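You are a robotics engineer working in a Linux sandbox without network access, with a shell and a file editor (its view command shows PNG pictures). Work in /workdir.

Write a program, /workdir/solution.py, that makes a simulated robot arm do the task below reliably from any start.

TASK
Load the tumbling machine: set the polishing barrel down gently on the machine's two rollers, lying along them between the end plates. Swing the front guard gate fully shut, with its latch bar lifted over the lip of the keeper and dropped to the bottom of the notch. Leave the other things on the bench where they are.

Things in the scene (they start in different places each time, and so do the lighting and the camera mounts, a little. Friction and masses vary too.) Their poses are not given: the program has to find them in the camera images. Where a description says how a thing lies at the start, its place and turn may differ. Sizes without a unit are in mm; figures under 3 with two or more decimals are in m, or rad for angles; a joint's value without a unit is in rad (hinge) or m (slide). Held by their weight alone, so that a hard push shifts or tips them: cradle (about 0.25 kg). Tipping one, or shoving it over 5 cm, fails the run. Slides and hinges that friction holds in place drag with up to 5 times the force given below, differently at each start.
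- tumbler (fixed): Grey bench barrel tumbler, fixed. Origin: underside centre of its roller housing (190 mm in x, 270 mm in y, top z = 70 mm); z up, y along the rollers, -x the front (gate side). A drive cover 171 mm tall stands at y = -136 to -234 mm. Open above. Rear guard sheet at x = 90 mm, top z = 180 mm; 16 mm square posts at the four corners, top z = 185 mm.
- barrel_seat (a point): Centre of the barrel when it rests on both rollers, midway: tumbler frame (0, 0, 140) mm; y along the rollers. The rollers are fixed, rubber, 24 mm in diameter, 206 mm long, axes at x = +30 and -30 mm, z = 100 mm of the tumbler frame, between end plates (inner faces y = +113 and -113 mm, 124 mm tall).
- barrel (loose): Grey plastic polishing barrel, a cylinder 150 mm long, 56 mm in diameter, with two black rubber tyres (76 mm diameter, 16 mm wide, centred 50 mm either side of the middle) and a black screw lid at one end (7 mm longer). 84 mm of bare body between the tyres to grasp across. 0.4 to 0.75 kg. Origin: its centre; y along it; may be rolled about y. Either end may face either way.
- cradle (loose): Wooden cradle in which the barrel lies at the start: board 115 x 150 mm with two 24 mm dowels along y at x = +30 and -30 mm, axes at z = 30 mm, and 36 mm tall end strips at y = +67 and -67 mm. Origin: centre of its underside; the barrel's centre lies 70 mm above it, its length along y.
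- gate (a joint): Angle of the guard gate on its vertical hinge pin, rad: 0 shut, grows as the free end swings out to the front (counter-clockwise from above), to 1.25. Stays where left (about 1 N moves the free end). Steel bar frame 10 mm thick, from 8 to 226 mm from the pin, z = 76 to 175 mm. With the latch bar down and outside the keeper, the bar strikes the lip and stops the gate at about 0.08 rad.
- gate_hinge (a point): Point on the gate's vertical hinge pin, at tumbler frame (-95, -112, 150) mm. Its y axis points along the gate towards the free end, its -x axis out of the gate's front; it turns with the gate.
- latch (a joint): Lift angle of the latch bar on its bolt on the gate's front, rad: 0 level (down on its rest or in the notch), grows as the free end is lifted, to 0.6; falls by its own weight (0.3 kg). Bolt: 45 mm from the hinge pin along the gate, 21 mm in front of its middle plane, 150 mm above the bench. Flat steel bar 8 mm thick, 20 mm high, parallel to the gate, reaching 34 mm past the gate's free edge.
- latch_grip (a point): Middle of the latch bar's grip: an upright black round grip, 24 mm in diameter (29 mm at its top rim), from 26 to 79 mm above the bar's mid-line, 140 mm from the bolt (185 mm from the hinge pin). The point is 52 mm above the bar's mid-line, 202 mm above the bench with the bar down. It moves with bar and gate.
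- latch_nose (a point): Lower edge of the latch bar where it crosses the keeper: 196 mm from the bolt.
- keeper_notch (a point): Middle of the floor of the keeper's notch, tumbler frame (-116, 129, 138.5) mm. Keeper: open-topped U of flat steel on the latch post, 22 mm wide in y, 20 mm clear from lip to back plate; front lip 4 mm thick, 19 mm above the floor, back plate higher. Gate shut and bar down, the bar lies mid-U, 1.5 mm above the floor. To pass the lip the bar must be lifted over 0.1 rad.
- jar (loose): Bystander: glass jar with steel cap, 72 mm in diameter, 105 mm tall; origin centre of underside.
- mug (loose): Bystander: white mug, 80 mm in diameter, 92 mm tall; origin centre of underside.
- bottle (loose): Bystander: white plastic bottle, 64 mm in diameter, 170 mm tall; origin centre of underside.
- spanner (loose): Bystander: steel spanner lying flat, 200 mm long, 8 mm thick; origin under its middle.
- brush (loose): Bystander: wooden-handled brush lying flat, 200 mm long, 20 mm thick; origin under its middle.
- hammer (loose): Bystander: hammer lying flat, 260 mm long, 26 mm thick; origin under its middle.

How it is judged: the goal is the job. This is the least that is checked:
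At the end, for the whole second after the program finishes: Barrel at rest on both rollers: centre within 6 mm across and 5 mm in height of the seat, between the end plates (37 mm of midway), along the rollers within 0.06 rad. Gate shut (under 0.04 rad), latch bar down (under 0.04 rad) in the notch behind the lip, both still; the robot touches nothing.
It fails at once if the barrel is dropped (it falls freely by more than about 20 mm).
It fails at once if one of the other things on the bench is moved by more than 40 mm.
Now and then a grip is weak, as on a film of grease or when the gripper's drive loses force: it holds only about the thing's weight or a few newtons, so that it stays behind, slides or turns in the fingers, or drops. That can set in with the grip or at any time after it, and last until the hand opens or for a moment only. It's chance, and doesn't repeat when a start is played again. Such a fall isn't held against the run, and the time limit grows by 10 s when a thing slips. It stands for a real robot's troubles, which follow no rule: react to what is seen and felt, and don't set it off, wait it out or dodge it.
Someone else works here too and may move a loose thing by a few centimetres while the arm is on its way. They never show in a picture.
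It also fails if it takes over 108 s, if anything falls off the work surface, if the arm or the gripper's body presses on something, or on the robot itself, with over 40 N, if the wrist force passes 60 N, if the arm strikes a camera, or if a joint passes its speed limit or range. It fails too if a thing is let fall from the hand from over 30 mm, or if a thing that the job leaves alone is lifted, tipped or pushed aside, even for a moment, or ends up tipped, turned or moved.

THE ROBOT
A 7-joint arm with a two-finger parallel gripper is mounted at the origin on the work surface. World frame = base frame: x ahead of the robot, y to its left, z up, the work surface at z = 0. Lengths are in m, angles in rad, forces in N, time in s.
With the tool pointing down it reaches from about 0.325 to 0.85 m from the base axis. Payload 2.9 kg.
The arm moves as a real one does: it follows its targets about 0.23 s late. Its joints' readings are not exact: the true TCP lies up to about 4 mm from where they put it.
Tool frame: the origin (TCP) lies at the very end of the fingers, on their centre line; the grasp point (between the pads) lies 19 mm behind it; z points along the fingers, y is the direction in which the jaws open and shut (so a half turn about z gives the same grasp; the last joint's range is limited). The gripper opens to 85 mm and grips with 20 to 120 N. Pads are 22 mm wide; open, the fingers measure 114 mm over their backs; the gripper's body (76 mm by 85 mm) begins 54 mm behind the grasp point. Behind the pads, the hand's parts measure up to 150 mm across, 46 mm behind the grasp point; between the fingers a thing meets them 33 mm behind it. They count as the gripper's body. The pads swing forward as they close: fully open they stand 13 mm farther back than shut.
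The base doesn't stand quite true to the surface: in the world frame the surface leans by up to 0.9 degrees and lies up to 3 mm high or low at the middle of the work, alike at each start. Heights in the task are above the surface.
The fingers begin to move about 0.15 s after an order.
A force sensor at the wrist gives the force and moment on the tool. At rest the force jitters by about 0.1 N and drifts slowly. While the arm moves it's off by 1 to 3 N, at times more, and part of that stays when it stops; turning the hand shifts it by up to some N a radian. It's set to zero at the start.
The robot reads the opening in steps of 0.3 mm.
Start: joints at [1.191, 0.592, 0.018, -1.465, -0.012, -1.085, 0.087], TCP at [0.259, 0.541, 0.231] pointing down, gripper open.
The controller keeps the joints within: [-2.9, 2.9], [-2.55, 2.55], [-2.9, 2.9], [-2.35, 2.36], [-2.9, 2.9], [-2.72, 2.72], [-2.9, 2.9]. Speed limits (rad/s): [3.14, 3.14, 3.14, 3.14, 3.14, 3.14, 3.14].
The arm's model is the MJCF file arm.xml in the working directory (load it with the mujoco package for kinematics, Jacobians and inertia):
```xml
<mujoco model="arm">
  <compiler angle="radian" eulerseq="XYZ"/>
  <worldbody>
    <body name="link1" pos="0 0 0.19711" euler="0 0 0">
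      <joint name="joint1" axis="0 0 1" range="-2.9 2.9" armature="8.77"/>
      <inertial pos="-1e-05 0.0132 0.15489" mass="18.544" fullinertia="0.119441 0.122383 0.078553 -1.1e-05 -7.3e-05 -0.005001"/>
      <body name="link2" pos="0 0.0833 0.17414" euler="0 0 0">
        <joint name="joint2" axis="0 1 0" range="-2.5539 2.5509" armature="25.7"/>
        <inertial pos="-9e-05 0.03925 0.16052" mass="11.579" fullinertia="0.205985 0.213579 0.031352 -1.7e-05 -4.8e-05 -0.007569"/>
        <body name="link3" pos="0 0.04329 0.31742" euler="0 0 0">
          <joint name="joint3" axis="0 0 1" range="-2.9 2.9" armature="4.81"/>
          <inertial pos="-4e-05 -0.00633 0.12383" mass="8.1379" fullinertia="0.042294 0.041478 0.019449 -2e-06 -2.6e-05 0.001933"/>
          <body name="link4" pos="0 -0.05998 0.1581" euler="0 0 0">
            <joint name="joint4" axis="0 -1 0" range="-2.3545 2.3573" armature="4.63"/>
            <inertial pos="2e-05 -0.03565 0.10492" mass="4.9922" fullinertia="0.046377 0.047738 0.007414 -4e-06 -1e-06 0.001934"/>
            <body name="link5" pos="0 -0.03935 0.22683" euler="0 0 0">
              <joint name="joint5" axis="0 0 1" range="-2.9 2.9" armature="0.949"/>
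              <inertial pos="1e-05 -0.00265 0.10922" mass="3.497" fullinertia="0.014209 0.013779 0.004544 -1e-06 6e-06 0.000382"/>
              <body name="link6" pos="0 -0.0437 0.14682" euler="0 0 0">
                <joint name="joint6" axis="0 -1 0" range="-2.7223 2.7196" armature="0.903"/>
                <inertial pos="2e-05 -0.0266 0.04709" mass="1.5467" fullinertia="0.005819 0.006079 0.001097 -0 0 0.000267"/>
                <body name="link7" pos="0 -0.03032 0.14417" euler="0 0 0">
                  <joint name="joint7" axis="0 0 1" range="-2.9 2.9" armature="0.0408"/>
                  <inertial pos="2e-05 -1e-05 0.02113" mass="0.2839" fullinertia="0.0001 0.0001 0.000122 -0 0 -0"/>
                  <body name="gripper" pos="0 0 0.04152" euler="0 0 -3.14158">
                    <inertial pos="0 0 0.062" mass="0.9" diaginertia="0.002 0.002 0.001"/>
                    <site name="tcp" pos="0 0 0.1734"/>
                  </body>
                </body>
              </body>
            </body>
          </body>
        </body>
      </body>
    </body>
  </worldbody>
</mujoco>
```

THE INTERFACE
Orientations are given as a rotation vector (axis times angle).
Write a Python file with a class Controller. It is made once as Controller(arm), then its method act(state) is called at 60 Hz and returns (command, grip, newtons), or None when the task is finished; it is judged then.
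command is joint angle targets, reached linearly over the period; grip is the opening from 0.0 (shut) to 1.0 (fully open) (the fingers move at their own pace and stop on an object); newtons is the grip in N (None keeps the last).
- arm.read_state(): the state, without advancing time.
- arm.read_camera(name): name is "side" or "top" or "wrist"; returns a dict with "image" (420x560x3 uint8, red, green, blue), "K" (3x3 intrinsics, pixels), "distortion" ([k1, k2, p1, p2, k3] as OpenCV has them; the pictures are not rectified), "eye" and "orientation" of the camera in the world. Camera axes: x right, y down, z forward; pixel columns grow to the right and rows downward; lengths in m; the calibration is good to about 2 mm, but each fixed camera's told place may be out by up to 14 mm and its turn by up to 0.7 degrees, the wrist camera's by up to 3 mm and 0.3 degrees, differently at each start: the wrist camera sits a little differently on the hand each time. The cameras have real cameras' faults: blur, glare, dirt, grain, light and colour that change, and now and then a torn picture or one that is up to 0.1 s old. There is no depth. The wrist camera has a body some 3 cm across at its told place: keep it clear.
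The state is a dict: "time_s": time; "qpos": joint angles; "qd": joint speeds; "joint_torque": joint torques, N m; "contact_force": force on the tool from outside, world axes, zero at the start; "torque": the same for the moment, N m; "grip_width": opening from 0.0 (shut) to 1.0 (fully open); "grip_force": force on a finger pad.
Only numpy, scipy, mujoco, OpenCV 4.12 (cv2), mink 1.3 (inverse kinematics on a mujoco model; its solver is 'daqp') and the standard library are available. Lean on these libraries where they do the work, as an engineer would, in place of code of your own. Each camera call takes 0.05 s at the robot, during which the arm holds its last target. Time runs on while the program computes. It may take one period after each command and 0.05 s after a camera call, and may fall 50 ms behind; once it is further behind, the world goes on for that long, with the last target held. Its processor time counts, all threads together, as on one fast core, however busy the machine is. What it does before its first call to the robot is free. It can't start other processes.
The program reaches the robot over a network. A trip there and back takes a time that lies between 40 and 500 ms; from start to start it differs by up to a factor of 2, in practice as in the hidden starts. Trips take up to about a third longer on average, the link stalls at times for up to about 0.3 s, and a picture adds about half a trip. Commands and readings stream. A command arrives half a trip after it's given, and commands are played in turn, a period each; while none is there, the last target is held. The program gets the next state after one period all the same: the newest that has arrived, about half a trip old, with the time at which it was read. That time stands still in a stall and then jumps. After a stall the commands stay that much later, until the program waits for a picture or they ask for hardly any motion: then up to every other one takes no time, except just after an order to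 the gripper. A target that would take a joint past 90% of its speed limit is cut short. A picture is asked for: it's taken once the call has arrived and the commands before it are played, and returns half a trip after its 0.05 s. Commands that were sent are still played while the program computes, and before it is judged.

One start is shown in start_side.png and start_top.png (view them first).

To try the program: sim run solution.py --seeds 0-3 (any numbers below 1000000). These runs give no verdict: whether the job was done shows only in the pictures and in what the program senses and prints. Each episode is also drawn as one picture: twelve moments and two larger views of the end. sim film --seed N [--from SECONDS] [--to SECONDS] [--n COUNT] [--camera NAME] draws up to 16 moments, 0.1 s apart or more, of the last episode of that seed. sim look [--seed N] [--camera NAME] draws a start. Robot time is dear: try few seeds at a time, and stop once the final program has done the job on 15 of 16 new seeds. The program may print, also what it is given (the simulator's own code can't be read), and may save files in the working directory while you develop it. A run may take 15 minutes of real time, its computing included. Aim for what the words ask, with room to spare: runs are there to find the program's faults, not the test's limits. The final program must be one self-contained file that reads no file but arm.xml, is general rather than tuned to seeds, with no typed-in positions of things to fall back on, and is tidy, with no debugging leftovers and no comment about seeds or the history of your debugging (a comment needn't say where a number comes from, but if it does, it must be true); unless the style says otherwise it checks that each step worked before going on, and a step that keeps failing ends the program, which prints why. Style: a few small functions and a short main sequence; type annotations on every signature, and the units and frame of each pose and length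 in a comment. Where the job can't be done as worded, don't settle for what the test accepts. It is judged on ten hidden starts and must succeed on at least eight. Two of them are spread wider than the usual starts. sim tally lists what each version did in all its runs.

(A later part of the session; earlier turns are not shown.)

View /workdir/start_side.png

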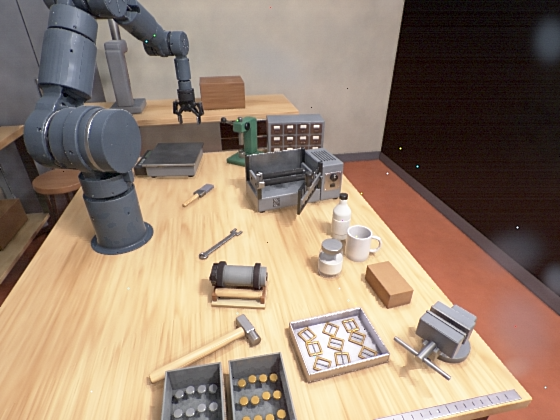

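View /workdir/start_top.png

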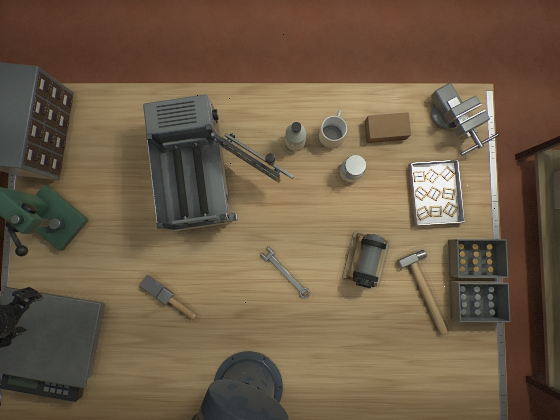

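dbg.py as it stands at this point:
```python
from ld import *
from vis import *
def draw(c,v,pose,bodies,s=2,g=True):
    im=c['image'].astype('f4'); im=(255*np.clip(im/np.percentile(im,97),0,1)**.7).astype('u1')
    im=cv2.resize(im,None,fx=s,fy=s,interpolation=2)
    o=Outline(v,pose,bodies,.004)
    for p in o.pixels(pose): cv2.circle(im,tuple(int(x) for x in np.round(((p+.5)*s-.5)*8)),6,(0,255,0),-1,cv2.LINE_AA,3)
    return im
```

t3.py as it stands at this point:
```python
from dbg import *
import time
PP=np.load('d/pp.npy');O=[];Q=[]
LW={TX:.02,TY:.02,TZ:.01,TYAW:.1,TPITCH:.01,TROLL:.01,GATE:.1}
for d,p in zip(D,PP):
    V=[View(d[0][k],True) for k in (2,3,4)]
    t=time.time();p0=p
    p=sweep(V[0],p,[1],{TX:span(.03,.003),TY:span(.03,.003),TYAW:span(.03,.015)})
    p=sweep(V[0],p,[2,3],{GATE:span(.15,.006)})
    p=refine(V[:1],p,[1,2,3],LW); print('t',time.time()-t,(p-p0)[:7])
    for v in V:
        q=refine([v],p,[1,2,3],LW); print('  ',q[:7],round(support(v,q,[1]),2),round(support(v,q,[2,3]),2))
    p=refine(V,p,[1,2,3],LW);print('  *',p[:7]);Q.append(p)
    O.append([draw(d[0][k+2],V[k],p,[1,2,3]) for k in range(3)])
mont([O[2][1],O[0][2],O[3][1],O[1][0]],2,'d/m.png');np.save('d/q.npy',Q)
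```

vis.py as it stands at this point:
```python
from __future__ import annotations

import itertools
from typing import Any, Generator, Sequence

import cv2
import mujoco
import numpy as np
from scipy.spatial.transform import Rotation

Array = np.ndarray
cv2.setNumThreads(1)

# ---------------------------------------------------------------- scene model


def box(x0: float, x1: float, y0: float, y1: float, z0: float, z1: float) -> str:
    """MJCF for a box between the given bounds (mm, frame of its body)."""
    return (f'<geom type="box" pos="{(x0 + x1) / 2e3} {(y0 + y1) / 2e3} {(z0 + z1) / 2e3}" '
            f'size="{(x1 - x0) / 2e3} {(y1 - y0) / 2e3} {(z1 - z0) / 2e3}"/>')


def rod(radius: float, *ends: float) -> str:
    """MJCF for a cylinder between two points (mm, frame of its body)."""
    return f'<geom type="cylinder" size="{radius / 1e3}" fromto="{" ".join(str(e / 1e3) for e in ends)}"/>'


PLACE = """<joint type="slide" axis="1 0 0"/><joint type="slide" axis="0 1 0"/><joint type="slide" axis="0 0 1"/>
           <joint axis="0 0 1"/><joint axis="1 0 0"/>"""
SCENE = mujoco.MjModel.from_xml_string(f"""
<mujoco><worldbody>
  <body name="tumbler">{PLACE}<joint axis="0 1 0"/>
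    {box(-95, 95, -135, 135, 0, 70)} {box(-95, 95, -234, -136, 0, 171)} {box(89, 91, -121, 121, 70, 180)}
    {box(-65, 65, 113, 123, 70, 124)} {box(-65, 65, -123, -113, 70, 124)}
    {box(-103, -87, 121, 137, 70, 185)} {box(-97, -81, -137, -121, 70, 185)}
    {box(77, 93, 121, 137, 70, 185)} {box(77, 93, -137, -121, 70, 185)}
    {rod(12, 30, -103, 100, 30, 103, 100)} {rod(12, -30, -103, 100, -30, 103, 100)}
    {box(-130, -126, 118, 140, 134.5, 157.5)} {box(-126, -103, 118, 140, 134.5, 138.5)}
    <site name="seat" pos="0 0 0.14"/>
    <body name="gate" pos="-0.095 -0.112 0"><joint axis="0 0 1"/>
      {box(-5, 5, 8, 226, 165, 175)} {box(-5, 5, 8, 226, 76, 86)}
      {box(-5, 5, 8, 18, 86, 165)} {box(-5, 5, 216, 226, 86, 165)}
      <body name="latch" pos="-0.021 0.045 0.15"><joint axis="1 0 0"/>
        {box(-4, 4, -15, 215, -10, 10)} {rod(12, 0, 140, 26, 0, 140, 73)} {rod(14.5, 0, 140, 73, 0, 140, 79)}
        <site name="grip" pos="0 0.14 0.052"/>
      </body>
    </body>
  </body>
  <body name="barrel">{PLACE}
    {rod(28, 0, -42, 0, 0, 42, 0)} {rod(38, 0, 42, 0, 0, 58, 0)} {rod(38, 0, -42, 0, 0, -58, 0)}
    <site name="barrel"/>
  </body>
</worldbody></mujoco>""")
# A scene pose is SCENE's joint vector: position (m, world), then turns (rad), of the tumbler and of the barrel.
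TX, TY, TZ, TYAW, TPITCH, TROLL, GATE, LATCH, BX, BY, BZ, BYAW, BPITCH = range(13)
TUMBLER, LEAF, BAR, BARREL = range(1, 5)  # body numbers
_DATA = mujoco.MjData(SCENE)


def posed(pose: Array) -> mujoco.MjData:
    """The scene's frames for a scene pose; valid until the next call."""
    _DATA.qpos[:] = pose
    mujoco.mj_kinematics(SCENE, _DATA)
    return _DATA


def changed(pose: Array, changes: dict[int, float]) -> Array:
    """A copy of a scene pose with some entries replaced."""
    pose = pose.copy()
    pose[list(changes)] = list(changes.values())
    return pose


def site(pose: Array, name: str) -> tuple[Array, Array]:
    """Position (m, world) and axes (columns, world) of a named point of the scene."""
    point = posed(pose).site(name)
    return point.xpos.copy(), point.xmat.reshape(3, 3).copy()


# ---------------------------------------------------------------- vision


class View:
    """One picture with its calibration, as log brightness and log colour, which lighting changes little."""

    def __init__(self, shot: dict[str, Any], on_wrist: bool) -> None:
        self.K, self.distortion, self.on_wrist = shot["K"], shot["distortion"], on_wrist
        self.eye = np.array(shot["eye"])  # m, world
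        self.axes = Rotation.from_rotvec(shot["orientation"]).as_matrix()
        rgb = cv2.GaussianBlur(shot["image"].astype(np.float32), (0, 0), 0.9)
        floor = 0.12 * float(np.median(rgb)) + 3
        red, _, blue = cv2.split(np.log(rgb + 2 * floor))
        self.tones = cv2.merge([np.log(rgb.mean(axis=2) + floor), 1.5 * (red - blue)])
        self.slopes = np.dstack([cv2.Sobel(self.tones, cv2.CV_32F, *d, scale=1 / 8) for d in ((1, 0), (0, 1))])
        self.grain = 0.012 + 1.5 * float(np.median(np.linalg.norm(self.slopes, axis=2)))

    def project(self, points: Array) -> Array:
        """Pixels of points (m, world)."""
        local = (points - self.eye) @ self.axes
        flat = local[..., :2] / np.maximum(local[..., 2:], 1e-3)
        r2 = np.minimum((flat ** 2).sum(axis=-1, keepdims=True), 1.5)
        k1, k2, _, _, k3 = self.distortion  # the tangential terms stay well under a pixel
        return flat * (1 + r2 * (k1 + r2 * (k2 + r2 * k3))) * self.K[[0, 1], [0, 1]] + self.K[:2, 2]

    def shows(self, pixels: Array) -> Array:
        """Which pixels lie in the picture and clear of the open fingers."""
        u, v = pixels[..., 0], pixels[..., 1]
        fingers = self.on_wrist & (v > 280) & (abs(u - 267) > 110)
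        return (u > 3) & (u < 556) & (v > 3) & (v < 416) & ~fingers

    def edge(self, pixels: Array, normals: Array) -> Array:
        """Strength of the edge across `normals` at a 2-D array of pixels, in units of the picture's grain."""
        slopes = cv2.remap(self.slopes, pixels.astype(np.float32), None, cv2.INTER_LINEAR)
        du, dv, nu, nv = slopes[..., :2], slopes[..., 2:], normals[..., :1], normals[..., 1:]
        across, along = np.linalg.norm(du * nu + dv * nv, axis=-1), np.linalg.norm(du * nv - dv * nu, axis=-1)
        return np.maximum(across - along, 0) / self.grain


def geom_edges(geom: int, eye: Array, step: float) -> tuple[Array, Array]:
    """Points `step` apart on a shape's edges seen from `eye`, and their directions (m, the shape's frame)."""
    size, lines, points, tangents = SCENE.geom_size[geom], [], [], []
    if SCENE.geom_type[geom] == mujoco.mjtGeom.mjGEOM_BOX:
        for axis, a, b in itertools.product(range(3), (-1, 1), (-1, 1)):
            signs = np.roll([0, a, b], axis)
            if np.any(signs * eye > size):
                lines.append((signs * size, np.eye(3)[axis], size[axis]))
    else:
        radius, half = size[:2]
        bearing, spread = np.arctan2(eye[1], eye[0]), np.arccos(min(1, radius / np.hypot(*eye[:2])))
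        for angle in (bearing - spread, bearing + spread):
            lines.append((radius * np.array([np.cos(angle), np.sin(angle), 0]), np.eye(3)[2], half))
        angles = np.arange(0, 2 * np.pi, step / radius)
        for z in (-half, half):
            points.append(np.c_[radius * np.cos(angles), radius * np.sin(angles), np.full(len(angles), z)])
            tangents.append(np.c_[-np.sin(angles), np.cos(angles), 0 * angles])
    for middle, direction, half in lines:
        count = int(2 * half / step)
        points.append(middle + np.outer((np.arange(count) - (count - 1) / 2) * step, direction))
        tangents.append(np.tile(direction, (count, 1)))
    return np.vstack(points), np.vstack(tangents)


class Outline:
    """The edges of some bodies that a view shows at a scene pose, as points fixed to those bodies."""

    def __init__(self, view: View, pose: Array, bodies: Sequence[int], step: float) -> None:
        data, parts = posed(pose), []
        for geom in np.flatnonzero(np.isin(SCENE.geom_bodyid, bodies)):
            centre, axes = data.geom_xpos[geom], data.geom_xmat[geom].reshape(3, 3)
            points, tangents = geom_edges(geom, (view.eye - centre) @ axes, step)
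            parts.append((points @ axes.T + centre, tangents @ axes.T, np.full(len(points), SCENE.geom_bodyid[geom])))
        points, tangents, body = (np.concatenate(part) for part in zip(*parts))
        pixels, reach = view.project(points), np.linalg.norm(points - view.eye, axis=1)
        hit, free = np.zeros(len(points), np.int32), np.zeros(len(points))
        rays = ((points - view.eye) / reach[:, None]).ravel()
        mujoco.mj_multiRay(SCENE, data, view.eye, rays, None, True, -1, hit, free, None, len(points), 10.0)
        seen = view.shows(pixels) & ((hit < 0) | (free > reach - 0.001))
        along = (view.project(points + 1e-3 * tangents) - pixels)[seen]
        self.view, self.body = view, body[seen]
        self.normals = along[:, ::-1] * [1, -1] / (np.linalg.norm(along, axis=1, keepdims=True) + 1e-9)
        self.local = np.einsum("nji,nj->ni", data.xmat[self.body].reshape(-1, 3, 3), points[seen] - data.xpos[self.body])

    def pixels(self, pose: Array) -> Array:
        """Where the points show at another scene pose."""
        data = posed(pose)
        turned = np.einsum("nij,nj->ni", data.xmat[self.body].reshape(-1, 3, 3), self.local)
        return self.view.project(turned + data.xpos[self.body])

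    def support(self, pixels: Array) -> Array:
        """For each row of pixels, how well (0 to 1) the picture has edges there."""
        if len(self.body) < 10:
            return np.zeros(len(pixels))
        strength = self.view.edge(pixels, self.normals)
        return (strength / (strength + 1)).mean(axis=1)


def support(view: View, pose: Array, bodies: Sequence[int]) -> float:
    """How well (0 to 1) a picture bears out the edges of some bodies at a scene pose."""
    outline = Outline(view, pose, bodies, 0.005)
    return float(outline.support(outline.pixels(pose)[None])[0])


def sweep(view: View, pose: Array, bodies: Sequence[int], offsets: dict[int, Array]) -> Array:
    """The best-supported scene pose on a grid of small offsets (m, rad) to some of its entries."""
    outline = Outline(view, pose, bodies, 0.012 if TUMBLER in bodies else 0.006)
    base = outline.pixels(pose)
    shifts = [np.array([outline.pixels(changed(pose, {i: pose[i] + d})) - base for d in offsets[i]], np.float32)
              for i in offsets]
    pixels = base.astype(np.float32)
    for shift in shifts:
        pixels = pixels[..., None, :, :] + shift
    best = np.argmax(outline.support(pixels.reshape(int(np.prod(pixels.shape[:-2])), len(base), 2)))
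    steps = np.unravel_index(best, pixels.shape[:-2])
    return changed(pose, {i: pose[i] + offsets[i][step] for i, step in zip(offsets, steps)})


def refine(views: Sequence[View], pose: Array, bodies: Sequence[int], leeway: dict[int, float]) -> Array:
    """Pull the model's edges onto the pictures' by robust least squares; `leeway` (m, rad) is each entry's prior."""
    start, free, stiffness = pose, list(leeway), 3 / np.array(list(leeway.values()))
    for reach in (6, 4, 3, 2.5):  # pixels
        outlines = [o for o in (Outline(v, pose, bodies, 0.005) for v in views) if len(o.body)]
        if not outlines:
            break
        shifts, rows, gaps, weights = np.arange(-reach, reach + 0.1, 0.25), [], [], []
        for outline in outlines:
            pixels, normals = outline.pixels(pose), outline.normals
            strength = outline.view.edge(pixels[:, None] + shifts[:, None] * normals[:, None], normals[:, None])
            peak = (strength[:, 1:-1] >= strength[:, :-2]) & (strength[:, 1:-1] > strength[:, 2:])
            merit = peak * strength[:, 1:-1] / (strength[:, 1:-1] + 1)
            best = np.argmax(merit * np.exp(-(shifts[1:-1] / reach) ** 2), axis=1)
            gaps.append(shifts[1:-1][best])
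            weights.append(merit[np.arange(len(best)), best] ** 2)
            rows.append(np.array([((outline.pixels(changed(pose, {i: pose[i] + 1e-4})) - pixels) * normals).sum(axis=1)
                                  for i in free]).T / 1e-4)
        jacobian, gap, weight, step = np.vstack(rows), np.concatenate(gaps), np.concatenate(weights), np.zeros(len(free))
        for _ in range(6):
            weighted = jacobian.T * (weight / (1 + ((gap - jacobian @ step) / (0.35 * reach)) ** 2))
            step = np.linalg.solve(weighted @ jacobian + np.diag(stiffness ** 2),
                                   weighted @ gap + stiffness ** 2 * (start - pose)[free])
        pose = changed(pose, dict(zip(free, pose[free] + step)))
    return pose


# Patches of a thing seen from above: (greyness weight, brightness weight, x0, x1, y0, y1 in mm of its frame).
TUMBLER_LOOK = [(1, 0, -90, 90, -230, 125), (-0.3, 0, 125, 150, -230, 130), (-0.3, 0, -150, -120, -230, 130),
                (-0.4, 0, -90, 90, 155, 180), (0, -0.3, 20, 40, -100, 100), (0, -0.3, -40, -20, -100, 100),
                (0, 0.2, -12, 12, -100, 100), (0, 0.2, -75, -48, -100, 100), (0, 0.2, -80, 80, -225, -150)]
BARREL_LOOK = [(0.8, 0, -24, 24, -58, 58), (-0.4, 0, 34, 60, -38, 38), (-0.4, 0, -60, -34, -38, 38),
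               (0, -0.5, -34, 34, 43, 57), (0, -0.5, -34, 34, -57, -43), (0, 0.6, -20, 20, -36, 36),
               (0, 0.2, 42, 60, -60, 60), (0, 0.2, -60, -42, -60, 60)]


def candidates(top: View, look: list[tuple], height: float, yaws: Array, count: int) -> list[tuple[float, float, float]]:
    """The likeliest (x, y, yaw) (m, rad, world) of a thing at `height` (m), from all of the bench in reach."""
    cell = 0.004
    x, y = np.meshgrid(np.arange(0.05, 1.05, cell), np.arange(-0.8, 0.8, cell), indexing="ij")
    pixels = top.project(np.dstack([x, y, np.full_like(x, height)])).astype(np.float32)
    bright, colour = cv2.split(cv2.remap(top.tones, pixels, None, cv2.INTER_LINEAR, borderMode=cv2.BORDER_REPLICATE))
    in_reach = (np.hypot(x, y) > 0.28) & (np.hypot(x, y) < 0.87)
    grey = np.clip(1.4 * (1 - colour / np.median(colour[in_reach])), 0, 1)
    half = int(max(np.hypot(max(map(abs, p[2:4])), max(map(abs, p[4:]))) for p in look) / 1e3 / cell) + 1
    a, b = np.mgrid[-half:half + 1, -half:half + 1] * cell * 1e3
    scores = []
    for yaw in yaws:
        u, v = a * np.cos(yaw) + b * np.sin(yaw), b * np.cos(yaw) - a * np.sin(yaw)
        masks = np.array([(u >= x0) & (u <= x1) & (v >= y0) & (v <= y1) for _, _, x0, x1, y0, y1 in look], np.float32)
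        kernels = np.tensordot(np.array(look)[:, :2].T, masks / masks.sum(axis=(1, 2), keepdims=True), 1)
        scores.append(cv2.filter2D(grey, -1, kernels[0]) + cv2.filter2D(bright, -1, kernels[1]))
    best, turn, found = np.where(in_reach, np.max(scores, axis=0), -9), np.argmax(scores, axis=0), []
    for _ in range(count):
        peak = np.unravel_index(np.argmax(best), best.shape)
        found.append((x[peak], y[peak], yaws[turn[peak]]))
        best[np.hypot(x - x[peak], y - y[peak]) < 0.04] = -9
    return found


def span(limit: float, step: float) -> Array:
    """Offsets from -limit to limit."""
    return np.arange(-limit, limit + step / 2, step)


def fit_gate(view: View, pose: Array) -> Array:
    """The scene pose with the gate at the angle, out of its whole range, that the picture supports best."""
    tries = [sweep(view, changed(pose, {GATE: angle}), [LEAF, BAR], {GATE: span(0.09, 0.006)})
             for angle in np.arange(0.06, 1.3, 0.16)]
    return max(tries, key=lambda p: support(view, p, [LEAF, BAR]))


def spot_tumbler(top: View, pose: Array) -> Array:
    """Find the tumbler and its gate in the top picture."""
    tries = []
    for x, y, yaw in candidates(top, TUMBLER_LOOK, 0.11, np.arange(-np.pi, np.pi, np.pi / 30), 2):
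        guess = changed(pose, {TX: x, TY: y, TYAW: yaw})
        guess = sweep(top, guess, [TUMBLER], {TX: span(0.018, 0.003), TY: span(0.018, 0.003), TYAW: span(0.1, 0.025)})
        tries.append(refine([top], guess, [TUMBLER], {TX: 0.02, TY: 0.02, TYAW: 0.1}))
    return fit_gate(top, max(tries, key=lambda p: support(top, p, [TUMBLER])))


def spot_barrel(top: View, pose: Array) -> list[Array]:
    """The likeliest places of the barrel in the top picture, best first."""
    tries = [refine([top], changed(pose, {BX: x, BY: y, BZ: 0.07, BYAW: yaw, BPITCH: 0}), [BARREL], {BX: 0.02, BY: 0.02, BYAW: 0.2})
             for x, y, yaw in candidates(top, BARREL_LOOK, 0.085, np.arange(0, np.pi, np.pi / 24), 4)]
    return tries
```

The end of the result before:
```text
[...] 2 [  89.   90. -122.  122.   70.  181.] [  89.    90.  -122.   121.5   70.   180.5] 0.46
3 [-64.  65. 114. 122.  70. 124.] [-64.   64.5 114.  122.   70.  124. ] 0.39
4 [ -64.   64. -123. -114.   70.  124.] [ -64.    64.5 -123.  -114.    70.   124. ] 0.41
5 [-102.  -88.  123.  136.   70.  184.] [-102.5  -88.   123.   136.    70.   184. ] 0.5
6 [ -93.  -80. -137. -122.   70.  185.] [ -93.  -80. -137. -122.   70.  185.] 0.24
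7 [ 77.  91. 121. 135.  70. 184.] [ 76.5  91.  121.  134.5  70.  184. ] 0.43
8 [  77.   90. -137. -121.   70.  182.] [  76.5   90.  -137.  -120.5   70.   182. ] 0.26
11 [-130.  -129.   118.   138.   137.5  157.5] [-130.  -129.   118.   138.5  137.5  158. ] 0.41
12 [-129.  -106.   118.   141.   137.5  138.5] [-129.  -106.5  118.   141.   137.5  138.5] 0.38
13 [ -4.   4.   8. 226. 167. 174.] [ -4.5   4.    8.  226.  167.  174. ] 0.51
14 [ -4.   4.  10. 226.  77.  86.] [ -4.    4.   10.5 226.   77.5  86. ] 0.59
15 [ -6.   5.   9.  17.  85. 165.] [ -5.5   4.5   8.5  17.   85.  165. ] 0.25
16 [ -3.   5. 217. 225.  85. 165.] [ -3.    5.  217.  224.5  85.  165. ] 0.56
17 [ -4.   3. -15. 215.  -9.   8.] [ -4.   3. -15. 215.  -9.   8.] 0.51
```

```bash
cd /workdir; python - <<'E'
import re
s=open('vis.py').read()
a=s.index("    {box(-95, 95, -135");b=s.index('    <site name="seat"')
s=s[:a]+'''    {box(-95, 95, -135, 135, 0, 69)} {box(-95, 95, -234, -136, 0, 171)} {box(89, 90.5, -121, 121, 70, 180)}
    {box(-64.5, 64.5, 113.5, 122.5, 70, 124)} {box(-64.5, 64.5, -122.5, -113.5, 70, 124)}
    {box(-102.5, -87.5, 122, 136.5, 70, 184.5)} {box(-92.5, -77.5, -136.5, -121.5, 70, 184.5)}
    {box(76.5, 91, 121, 135.5, 70, 184.5)} {box(76.5, 91, -136.5, -121, 70, 184.5)}
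    {rod(12, 30, -103, 100, 30, 103, 100)} {rod(12, -30, -103, 100, -30, 103, 100)}
    {box(-130, -126, 118, 140, 136, 157.5)} {box(-126, -106, 118, 140, 136, 138.5)}
'''+s[b:]
s=s.replace('''{box(-5, 5, 8, 226, 165, 175)} {box(-5, 5, 8, 226, 76, 86)}''','''{box(-4.5, 4.5, 8, 226, 167, 174.5)} {box(-4.5, 4.5, 8, 226, 76.5, 86)}''').replace('{box(-5, 5, 8, 18, 86, 165)} {box(-5, 5, 216, 226, 86, 165)}','{box(-4.5, 4.5, 8, 17, 86, 167)} {box(-4.5, 4.5, 217, 226, 86, 167)}').replace("box(-4, 4, -15, 215, -10, 10)","box(-3.7, 3.7, -15, 215, -9.5, 9.5)")
open('vis.py','w').write(s)
E
cat > t5.py <<'E'
from dbg import *
m=mujoco.MjModel.from_xml_path('arm.xml');dd=mujoco.MjData(m);O=[]
for d in D:
    c=d[0][5];v=View(c,True);dd.qpos[:]=c['st']['qpos'];mujoco.mj_kinematics(m,dd);R=dd.site_xmat[0].reshape(3,3);p=dd.site_xpos[0]
    print(R.T@(v.eye-p),Rotation.from_matrix(R.T@v.axes).as_rotvec(), (c['cmd']-c['st']['qpos']))
    im=c['image'].astype('f4'); im=(255*np.clip(im/np.percentile(im,97),0,1)**.6).astype('u1')
    im=cv2.resize(im,None,fx=5,fy=5,interpolation=2)
    for x in (-.011,.011):
      for y in (-.0425,.0425,-.05,.05):
        for z in (-.013,-.05):
            u=v.project(p+R@[x,y,z]);cv2.circle(im,tuple(int(k) for k in (u+.5)*5),3,(0,255,0),-1)
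    O.append(np.hstack([im[1400:1950,300:800],im[1400:1950,1900:2400]]))
mont(O[:6],2,'d/m.png')
PP=np.load('d/pp.npy');O=[]
for d,p in zip(D,PP):
    for k in (5,6):
        v=View(d[0][k],True)
        q=sweep(v,p,[4],{BX:span(.045,.003),BY:span(.045,.003),BYAW:span(.1,.05)})
        q=refine([v],q,[4],{BX:.02,BY:.02,BZ:.02,BYAW:.2,BPITCH:.02});print(p[8:],q[8:],support(v,q,[4]));O.append(draw(d[0][k],v,q,[4],1))
mont(O,4,'d/m2.png')
E
OPENBLAS_NUM_THREADS=1 python t5.py;OPENBLAS_NUM_THREADS=1 python t3.py >d/o; cat d/o; python t5.py >/dev/null
```

View /workdir/d/m.png

View /workdir/d/m2.png

```text
[ 0.0734  0.0051 -0.1419] [-0.2302 -0.2289  1.558 ] [-0.0006  0.0006 -0.0003  0.0005  0.0003 -0.0005  0.0001]
[ 0.0735  0.005  -0.1419] [-0.2302 -0.2288  1.5579] [-0.0002  0.0001 -0.0007  0.0002  0.0002 -0.0002  0.    ]
[ 0.0734  0.005  -0.1419] [-0.2302 -0.2288  1.5578] [-0.0006  0.0006 -0.0002  0.0005  0.0006 -0.0005  0.0001]
[ 0.0734  0.0052 -0.1418] [-0.2302 -0.2291  1.5581] [-0.0005  0.0005 -0.0008  0.0004  0.0005 -0.0005  0.0001]
[ 0.0734  0.005  -0.1419] [-0.2302 -0.2288  1.558 ] [-0.0004  0.0003 -0.0008  0.0003  0.0003 -0.0003  0.0001]
[ 0.0734  0.0052 -0.1418] [-0.2302 -0.2292  1.5583] [-0.0005  0.0005 -0.0012  0.0004  0.0002 -0.0004  0.0001]
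[ 0.0735  0.005  -0.1419] [-0.2302 -0.2287  1.5579] [-0.0003  0.0002 -0.0007  0.0002  0.0002 -0.0003  0.    ]
[ 0.5052 -0.389   0.07    1.594   0.    ] [ 0.4991 -0.391   0.0687  1.6044  0.0028] 0.5495914246465659
[ 0.5052 -0.389   0.07    1.594   0.    ] [ 0.4991 -0.3916  0.0697  1.5765  0.004 ] 0.5664284508602334
[ 0.4035 -0.257   0.07    1.2615  0.    ] [ 0.4127 -0.2724  0.0593  1.2685  0.0065] 0.48402886358271946
[ 0.4035 -0.257   0.07    1.2615  0.    ] [ 0.4097 -0.2703  0.0631  1.2681  0.0004] 0.4062132077477436
[ 0.5486 -0.2571  0.07    1.1883  0.    ] [ 0.5378 -0.2614  0.0676  1.1889  0.004 ] 0.588138298757155
[ 0.5486 -0.2571  0.07    1.1883  0.    ] [ 0.5382 -0.2592  0.0655  1.1794  0.0016] 0.5764634144584577
[ 0.5434 -0.3945  0.07    1.9706  0.    ] [ 0.5446 -0.4     0.0676  1.9893 -0.0019] 0.6387247792191978
[ 0.5434 -0.3945  0.07    1.9706  0.    ] [ 0.5449 -0.3988  0.067   1.9529  0.0047] 0.5827588973152266
[ 0.6067 -0.2597  0.07    2.3062  0.    ] [ 0.597  -0.2686  0.0678  2.2821 -0.0102] 0.5845647810893485
[ 0.6067 -0.2597  0.07    2.3062  0.    ] [ 0.595  -0.293   0.0741  2.2394 -0.0016] 0.4557603243507998
[ 0.362  -0.3353  0.07    1.6983  0.    ] [ 0.3596 -0.3259  0.063   1.7266  0.0087] 0.653975343930074
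[ 0.362  -0.3353  0.07    1.6983  0.    ] [ 0.358  -0.3245  0.0595  1.7235  0.0078] 0.6284015625468378
[ 0.4289 -0.4048  0.07    1.5449  0.    ] [ 0.4366 -0.4078  0.0616  1.5418  0.0046] 0.5877891065536746
[ 0.4289 -0.4048  0.07    1.5449  0.    ] [ 0.4423 -0.4053  0.0718  1.5863  0.0053] 0.47602094084807434
t 0.6574079990386963 [-0.0109 -0.0016 -0.0031  0.0119  0.003  -0.0059 -0.0119]
   [ 0.6116  0.1674 -0.0031  1.3551  0.0043 -0.0082  0.8844] 0.63 0.69
   [ 0.6113  0.1676 -0.0023  1.3582  0.003  -0.0083  0.8834] 0.62 0.71
   [ 0.612   0.1651 -0.0024  1.3566  0.0056 -0.0044  0.8846] 0.63 0.71
  * [ 0.6116  0.1674 -0.0032  1.3583  0.0036 -0.0095  0.8838]
t 0.5510737895965576 [ 0.0128 -0.0134 -0.0045 -0.0035  0.0002  0.0004  0.0094]
   [ 0.6023  0.2088 -0.0045  1.764   0.0005  0.0006  0.6195] 0.55 0.6
   [ 0.6013  0.21   -0.0034  1.7657  0.0032 -0.0042  0.6199] 0.61 0.68
   [ 0.6008  0.2075 -0.0039  1.7679  0.0026 -0.0036  0.62  ] 0.56 0.71
  * [ 0.6014  0.2095 -0.0038  1.7643 -0.0001 -0.0047  0.6241]
t 0.35630321502685547 [-0.0131 -0.005  -0.005  -0.0014  0.0049  0.0015 -0.0075]
   [ 0.581   0.1661 -0.0056  1.3853  0.0091  0.0026  0.6689] 0.59 0.67
   [ 0.58    0.1667 -0.0051  1.3868  0.0102  0.0033  0.6716] 0.6 0.68
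   [ 0.5835  0.165  -0.0044  1.3861  0.004   0.0009  0.6692] 0.58 0.7
  * [ 0.5805  0.1669 -0.0065  1.387   0.0102 -0.0022  0.6767]
t 0.3693220615386963 [-0.0013 -0.0001 -0.0061  0.0016  0.0014 -0.0041  0.0088]
   [ 0.6116  0.1599 -0.0062  1.6844  0.0016 -0.0056  0.5912] 0.61 0.68
   [ 0.6107  0.1602 -0.006   1.6856  0.001  -0.0065  0.5929] 0.63 0.76
   [ 0.6101  0.1572 -0.0058  1.6844  0.0067 -0.0042  0.5914] 0.62 0.71
  * [ 0.6108  0.16   -0.0062  1.6857  0.0001 -0.0068  0.5942]
t 0.2838900089263916 [-0.013  -0.0061 -0.005   0.0047  0.0007 -0.0009  0.0096]
   [ 0.6333  0.1654 -0.0051  1.6874  0.0012 -0.001   0.4598] 0.6 0.74
   [ 0.6322  0.1659 -0.0045  1.6899  0.0023 -0.0001  0.4601] 0.63 0.73
   [ 0.6347  0.1665 -0.0037  1.6892  0.0014 -0.0013  0.4571] 0.6 0.71
  * [ 0.6333  0.1662 -0.0046  1.6889  0.0013 -0.0035  0.4598]
t 0.4909708499908447 [-0.0004  0.0085 -0.0025  0.0085 -0.001  -0.004  -0.0102]
   [ 0.5983  0.1812 -0.0027  1.6538 -0.0015 -0.0058  0.6422] 0.63 0.69
   [ 0.5972  0.1826 -0.0021  1.6568  0.0035 -0.0096  0.6411] 0.66 0.76
   [ 0.599   0.1801 -0.0022  1.6539  0.0009 -0.0049  0.6405] 0.62 0.77
  * [ 0.598   0.1814 -0.0039  1.6563 -0.0004 -0.0045  0.6444]
t 0.2920231819152832 [ 0.0155 -0.0016 -0.0047  0.0009  0.0013 -0.0028 -0.0016]
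   [ 0.6344  0.1569 -0.0049  1.411   0.0013 -0.003   0.5269] 0.65 0.75
   [ 0.6336  0.1584 -0.0045  1.4119  0.002  -0.0061  0.5289] 0.65 0.75
   [ 0.6372  0.1558 -0.004   1.413   0.001  -0.0026  0.5245] 0.67 0.74
  * [ 0.6343  0.1574 -0.0062  1.4123 -0.0015 -0.0055  0.5309]
```

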